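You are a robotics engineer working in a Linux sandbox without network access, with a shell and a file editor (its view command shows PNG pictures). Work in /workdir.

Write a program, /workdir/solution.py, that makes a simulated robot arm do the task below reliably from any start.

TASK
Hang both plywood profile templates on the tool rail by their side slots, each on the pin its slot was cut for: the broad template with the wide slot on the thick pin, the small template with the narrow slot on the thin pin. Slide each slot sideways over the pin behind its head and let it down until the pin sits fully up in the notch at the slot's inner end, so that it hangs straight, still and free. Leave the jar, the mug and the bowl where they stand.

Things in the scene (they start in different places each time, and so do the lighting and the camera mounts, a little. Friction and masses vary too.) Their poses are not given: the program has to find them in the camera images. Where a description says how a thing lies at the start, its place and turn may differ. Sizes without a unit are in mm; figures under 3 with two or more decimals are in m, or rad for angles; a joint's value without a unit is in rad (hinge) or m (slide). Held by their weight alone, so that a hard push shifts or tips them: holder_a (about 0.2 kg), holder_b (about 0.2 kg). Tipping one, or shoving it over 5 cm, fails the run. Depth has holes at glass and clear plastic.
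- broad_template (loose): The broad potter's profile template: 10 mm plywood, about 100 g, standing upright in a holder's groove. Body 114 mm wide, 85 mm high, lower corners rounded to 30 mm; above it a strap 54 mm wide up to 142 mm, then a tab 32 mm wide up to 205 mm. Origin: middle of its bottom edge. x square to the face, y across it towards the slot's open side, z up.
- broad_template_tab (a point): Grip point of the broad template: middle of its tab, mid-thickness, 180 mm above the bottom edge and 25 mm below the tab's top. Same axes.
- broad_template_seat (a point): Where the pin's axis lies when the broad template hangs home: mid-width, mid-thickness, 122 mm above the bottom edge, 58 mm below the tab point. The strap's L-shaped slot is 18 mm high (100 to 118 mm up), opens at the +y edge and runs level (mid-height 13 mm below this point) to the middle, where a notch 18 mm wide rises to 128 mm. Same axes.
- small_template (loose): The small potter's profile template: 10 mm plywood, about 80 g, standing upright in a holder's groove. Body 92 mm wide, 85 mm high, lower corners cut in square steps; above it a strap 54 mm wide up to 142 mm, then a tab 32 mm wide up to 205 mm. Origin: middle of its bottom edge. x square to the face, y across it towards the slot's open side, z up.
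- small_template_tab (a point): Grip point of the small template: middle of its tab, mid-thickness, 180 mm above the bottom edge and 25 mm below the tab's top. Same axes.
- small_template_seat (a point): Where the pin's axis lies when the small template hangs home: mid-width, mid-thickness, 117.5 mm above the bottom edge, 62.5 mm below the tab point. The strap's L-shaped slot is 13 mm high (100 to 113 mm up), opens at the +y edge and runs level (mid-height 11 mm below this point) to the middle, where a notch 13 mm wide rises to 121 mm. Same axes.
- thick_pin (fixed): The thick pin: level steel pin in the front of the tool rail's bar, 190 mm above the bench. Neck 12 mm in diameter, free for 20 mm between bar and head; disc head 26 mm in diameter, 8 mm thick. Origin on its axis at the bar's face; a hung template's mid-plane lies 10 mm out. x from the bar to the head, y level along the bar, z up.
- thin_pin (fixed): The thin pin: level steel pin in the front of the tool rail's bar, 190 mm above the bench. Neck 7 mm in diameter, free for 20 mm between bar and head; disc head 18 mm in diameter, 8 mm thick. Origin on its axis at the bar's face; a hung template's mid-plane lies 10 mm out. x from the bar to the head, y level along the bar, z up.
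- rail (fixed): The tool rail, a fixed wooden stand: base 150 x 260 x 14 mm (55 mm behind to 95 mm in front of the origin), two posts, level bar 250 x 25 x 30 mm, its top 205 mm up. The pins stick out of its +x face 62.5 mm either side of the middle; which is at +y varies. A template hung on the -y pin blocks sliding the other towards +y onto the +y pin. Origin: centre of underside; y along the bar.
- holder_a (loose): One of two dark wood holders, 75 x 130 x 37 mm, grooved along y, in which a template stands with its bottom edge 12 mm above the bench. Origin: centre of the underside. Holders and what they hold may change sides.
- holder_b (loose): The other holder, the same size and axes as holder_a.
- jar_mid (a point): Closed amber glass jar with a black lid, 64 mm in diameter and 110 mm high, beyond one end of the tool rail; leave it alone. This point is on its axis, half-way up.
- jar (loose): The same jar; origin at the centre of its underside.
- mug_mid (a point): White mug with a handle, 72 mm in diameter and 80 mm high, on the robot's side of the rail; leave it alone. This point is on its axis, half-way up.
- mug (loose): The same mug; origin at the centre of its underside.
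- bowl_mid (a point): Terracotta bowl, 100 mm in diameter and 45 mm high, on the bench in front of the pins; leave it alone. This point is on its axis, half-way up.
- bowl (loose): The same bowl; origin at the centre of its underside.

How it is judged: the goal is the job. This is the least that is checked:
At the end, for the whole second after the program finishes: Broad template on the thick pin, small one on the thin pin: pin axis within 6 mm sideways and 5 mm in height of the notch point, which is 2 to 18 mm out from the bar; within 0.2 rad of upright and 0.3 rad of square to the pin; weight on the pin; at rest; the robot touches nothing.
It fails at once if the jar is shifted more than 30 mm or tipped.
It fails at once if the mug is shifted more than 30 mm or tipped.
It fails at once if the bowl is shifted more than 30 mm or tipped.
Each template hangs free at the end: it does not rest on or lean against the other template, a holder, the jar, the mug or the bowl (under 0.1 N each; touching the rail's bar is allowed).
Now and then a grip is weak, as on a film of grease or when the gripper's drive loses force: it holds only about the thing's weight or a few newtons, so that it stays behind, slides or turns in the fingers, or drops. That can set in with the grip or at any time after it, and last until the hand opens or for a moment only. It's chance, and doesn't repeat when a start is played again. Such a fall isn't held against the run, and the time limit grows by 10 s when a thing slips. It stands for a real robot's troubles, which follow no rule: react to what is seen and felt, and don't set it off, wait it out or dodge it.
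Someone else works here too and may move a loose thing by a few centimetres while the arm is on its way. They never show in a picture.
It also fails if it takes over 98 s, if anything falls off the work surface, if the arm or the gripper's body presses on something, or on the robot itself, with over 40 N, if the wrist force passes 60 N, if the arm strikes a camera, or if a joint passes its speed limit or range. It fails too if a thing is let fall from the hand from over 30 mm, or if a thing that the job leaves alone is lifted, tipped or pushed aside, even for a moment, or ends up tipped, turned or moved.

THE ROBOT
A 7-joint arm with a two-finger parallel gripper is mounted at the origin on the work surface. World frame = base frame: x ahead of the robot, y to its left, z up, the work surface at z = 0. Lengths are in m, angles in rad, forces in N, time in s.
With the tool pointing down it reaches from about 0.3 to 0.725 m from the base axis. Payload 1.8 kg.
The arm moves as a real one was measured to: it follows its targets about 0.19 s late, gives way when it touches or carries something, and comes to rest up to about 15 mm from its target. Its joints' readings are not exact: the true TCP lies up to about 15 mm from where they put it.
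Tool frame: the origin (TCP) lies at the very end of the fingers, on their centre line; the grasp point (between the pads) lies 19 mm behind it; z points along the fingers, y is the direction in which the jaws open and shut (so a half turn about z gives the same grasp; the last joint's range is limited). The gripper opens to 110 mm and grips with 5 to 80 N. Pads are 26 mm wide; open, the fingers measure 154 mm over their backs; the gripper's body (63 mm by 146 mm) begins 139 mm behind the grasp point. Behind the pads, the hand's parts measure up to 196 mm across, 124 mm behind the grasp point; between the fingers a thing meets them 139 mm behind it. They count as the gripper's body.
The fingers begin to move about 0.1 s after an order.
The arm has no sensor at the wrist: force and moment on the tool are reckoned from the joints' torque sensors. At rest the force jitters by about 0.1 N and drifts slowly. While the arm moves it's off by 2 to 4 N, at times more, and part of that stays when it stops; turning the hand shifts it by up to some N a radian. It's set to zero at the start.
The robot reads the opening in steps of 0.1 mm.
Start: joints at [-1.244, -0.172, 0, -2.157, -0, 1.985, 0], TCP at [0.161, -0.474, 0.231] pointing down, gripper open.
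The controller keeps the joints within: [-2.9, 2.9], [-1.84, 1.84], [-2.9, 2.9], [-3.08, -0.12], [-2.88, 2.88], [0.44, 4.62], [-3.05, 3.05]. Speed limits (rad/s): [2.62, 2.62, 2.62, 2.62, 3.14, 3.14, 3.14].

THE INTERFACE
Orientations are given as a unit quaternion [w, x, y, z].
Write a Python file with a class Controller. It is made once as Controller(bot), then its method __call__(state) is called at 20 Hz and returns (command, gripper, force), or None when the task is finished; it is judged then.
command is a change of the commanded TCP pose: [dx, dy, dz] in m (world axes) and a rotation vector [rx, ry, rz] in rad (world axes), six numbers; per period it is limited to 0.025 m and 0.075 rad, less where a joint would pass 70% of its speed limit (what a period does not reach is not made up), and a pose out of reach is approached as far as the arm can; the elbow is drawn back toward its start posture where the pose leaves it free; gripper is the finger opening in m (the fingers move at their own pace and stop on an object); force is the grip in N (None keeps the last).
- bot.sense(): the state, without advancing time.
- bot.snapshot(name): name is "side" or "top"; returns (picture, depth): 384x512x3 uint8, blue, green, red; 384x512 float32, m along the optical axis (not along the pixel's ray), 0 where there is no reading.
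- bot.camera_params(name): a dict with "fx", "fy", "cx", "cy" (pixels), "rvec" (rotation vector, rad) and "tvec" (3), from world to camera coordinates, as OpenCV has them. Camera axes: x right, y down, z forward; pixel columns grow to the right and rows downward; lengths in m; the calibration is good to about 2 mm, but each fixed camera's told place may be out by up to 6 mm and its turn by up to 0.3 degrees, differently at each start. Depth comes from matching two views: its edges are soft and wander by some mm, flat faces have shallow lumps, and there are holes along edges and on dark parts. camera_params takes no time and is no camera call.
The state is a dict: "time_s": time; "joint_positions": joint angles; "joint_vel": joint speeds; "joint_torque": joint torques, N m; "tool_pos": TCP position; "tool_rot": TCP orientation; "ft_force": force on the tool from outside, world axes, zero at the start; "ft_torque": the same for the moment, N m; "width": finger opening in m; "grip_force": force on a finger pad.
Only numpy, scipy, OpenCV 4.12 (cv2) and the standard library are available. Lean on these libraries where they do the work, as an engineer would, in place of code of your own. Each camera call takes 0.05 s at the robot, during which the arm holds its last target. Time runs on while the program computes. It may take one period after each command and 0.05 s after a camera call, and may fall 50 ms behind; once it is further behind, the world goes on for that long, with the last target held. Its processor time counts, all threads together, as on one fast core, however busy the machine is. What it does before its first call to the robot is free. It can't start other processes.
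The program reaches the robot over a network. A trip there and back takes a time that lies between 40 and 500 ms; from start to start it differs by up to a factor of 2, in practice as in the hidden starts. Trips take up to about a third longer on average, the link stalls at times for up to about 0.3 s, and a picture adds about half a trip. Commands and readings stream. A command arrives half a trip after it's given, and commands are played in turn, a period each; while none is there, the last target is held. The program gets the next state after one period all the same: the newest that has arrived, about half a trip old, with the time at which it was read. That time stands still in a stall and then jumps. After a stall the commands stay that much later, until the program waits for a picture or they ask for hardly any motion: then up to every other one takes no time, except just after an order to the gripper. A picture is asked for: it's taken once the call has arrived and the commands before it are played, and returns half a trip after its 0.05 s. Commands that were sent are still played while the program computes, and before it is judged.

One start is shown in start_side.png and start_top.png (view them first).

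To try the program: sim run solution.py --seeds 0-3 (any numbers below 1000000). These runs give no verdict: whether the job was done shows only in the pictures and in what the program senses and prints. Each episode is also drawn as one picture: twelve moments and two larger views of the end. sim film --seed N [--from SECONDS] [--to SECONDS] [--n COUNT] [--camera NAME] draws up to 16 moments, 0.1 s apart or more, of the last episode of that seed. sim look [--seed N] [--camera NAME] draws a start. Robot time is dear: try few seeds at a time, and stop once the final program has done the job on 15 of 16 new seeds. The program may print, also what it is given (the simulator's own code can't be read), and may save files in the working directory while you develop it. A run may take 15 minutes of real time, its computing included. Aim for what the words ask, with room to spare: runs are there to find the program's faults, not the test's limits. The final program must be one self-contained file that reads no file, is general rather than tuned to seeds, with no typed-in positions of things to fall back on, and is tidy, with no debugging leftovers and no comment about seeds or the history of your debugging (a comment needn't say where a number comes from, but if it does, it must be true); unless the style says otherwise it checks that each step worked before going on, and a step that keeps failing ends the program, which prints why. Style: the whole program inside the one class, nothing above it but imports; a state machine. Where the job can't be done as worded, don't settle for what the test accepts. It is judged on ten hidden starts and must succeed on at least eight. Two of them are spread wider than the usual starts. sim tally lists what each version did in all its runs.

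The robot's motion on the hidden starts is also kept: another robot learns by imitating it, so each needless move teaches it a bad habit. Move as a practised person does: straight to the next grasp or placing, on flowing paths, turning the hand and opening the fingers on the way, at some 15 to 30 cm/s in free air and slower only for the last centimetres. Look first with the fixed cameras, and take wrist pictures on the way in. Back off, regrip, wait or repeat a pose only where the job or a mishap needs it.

View /workdir/start_side.png

View /workdir/start_top.png

```bash
cd /workdir; ls -la; sim --help; sim run --help; sim look --help; sim film --help; nproc; python3 -V
```

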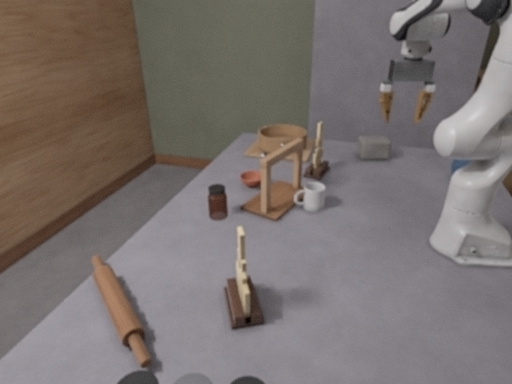

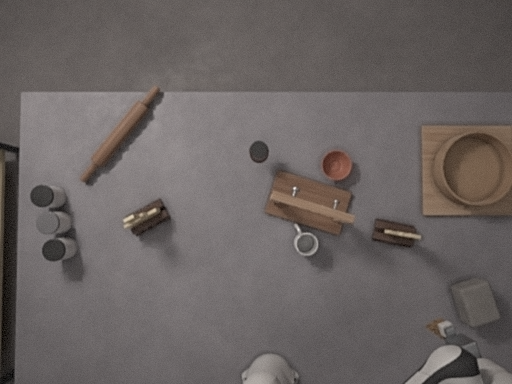

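```text
total 512
drwxr-xr-x  3 agent agent   4096 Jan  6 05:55 .
drwxr-xr-x 23 root  root    4096 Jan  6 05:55 ..
drwxr-xr-x  2 agent agent   4096 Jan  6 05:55 pics
-rw-r--r--  1 agent agent 236050 Jan  1  1970 start_side.png
-rw-r--r--  1 agent agent 273642 Jan  1  1970 start_top.png
usage: sim [-h] {run,look,film,tally} ...

positional arguments:
  {run,look,film,tally}

options:
  -h, --help            show this help message and exit
usage: sim run [-h] [--seeds SEEDS] [--film] program

positional arguments:
  program

options:
  -h, --help     show this help message and exit
  --seeds SEEDS
  --film
usage: sim look [-h] [--seed SEED] [--camera CAMERA]

options:
  -h, --help       show this help message and exit
  --seed SEED
  --camera CAMERA
usage: sim film [-h] [--seed SEED] [--from START] [--to STOP] [--n N]
                [--camera CAMERA]

options:
  -h, --help       show this help message and exit
  --seed SEED
  --from START
  --to STOP
  --n N
  --camera CAMERA
4
Python 3.13.15
```

```bash
cd /workdir; mkdir -p data; cat > cap.py <<'E'
import numpy as np, pickle, time, os
class Controller:
    def __init__(s, bot):
        s.bot=bot
    def __call__(s, st):
        d={'st':st}
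        print(st)
        for n in ('top','side'):
            d[n+'_cam']=s.bot.camera_params(n)
            print(d[n+'_cam'])
            d[n]=[s.bot.snapshot(n) for _ in range(2)]
            print(s.bot.sense()['time_s'])
        k=len(os.listdir('/workdir/data'))
        pickle.dump(d,open('/workdir/data/c%d_%d.pkl'%(k,time.time_ns()%100000),'wb'))
        return None
E
time sim run cap.py --seeds 0-1; ls data pics; sim look --seed 2; sim tally
```

```text
seed 0: ran (2.28 s)
  peaks (forces smoothed over 0.04 s; joint_speed as a share of its limit): {'wrist_N': 0.06, 'joint_speed': 0.0}
  printed:
    {'time_s': 0.0, 'joint_positions': array([-1.24401418e+00, -1.72183049e-01,  2.05054361e-04, -2.15628379e+00,
           -3.93306913e-07,  1.98521145e+00,  2.67665317e-05]), 'joint_vel': array([-3.57957932e-03, -1.22501839e-03, -2.91246839e-03,  4.92476649e-04,
            1.80101002e-03,  5.92586643e-03, -8.23336595e-05]), 'joint_torque': array([ -0.02716694, -26.83897311,  -0.20561784,  24.94018148,
             0.76001267,   2.56327673,   0.02784039]), 'tool_pos': array([ 0.16069586, -0.47381877,  0.23158482]), 'tool_rot': array([ 3.37956754e-04,  8.12761608e-01, -5.82596137e-01,  4.41037427e-04]), 'ft_force': array([0., 0., 0.]), 'ft_torque': array([-0.00185138, -0.00119754, -0.00278477]), 'grip_force': 0.0, 'width': 0.110448}
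    {'fx': 448.7749191195134, 'fy': 448.7749191195134, 'cx': 260.43051183627813, 'cy': 196.7900935975892, 'rvec': array([ 2.18378504, -2.19980788,  0.06771905]), 'tvec': array([0.02206252, 0.59642251, 1.45259124])}
    0.425
    {'fx': 363.37190084137814, 'fy': 363.37190084137814, 'cx': 255.6266534722097, 'cy': 189.85962576094477, 'rvec': array([ 0.39199095, -2.51319029,  1.58605309]), 'tvec': array([0.5684954 , 0.19143998, 1.06786263])}
    0.9083
seed 1: ran (2.56 s)
  peaks (forces smoothed over 0.04 s; joint_speed as a share of its limit): {'wrist_N': 0.06, 'joint_speed': 0.0}
  printed:
    {'time_s': 0.0, 'joint_positions': array([-1.24399698e+00, -1.72167284e-01,  1.81064365e-04, -2.15630091e+00,
            4.46610308e-06,  1.98525695e+00, -7.23487220e-06]), 'joint_vel': array([-3.06099589e-03,  9.19978344e-05,  3.85345957e-03,  3.56039075e-03,
            2.24616553e-03,  3.23401359e-03,  9.33665792e-04]), 'joint_torque': array([-2.62523718e-02, -2.68321679e+01, -2.02346315e-01,  2.49482824e+01,
            7.66074696e-01,  2.56589042e+00,  2.77338409e-02]), 'tool_pos': array([ 0.16069674, -0.47382579,  0.23157285]), 'tool_rot': array([ 3.38160449e-04,  8.12769066e-01, -5.82585727e-01,  4.48650698e-04]), 'ft_force': array([0., 0., 0.]), 'ft_torque': array([ 0.00274804, -0.0062874 ,  0.00186019]), 'grip_force': 0.0, 'width': 0.110448}
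    {'fx': 448.7749191195134, 'fy': 448.7749191195134, 'cx': 260.43051183627813, 'cy': 196.7900935975892, 'rvec': array([ 2.16340325, -2.20767707,  0.07233979]), 'tvec': array([0.04531557, 0.59178567, 1.46970677])}
    0.5417
    {'fx': 363.37190084137814, 'fy': 363.37190084137814, 'cx': 255.6266534722097, 'cy': 189.85962576094477, 'rvec': array([ 0.33354395, -2.51449753,  1.5620279 ]), 'tvec': array([0.57585733, 0.16406886, 1.09031779])}
    1.175
2 run
data:
c0_91056.pkl
c1_27447.pkl

pics:
picture: /workdir/pics/look_1.png
version 1, cap.py: 2 runs, on seeds 0-1; peak wrist force 0 N, highest fall 0 mm, largest shift of a thing to be left alone 0 mm
The program as it stands hasn't run.

real	0m4.656s
user	0m0.027s
sys	0m0.008s
```

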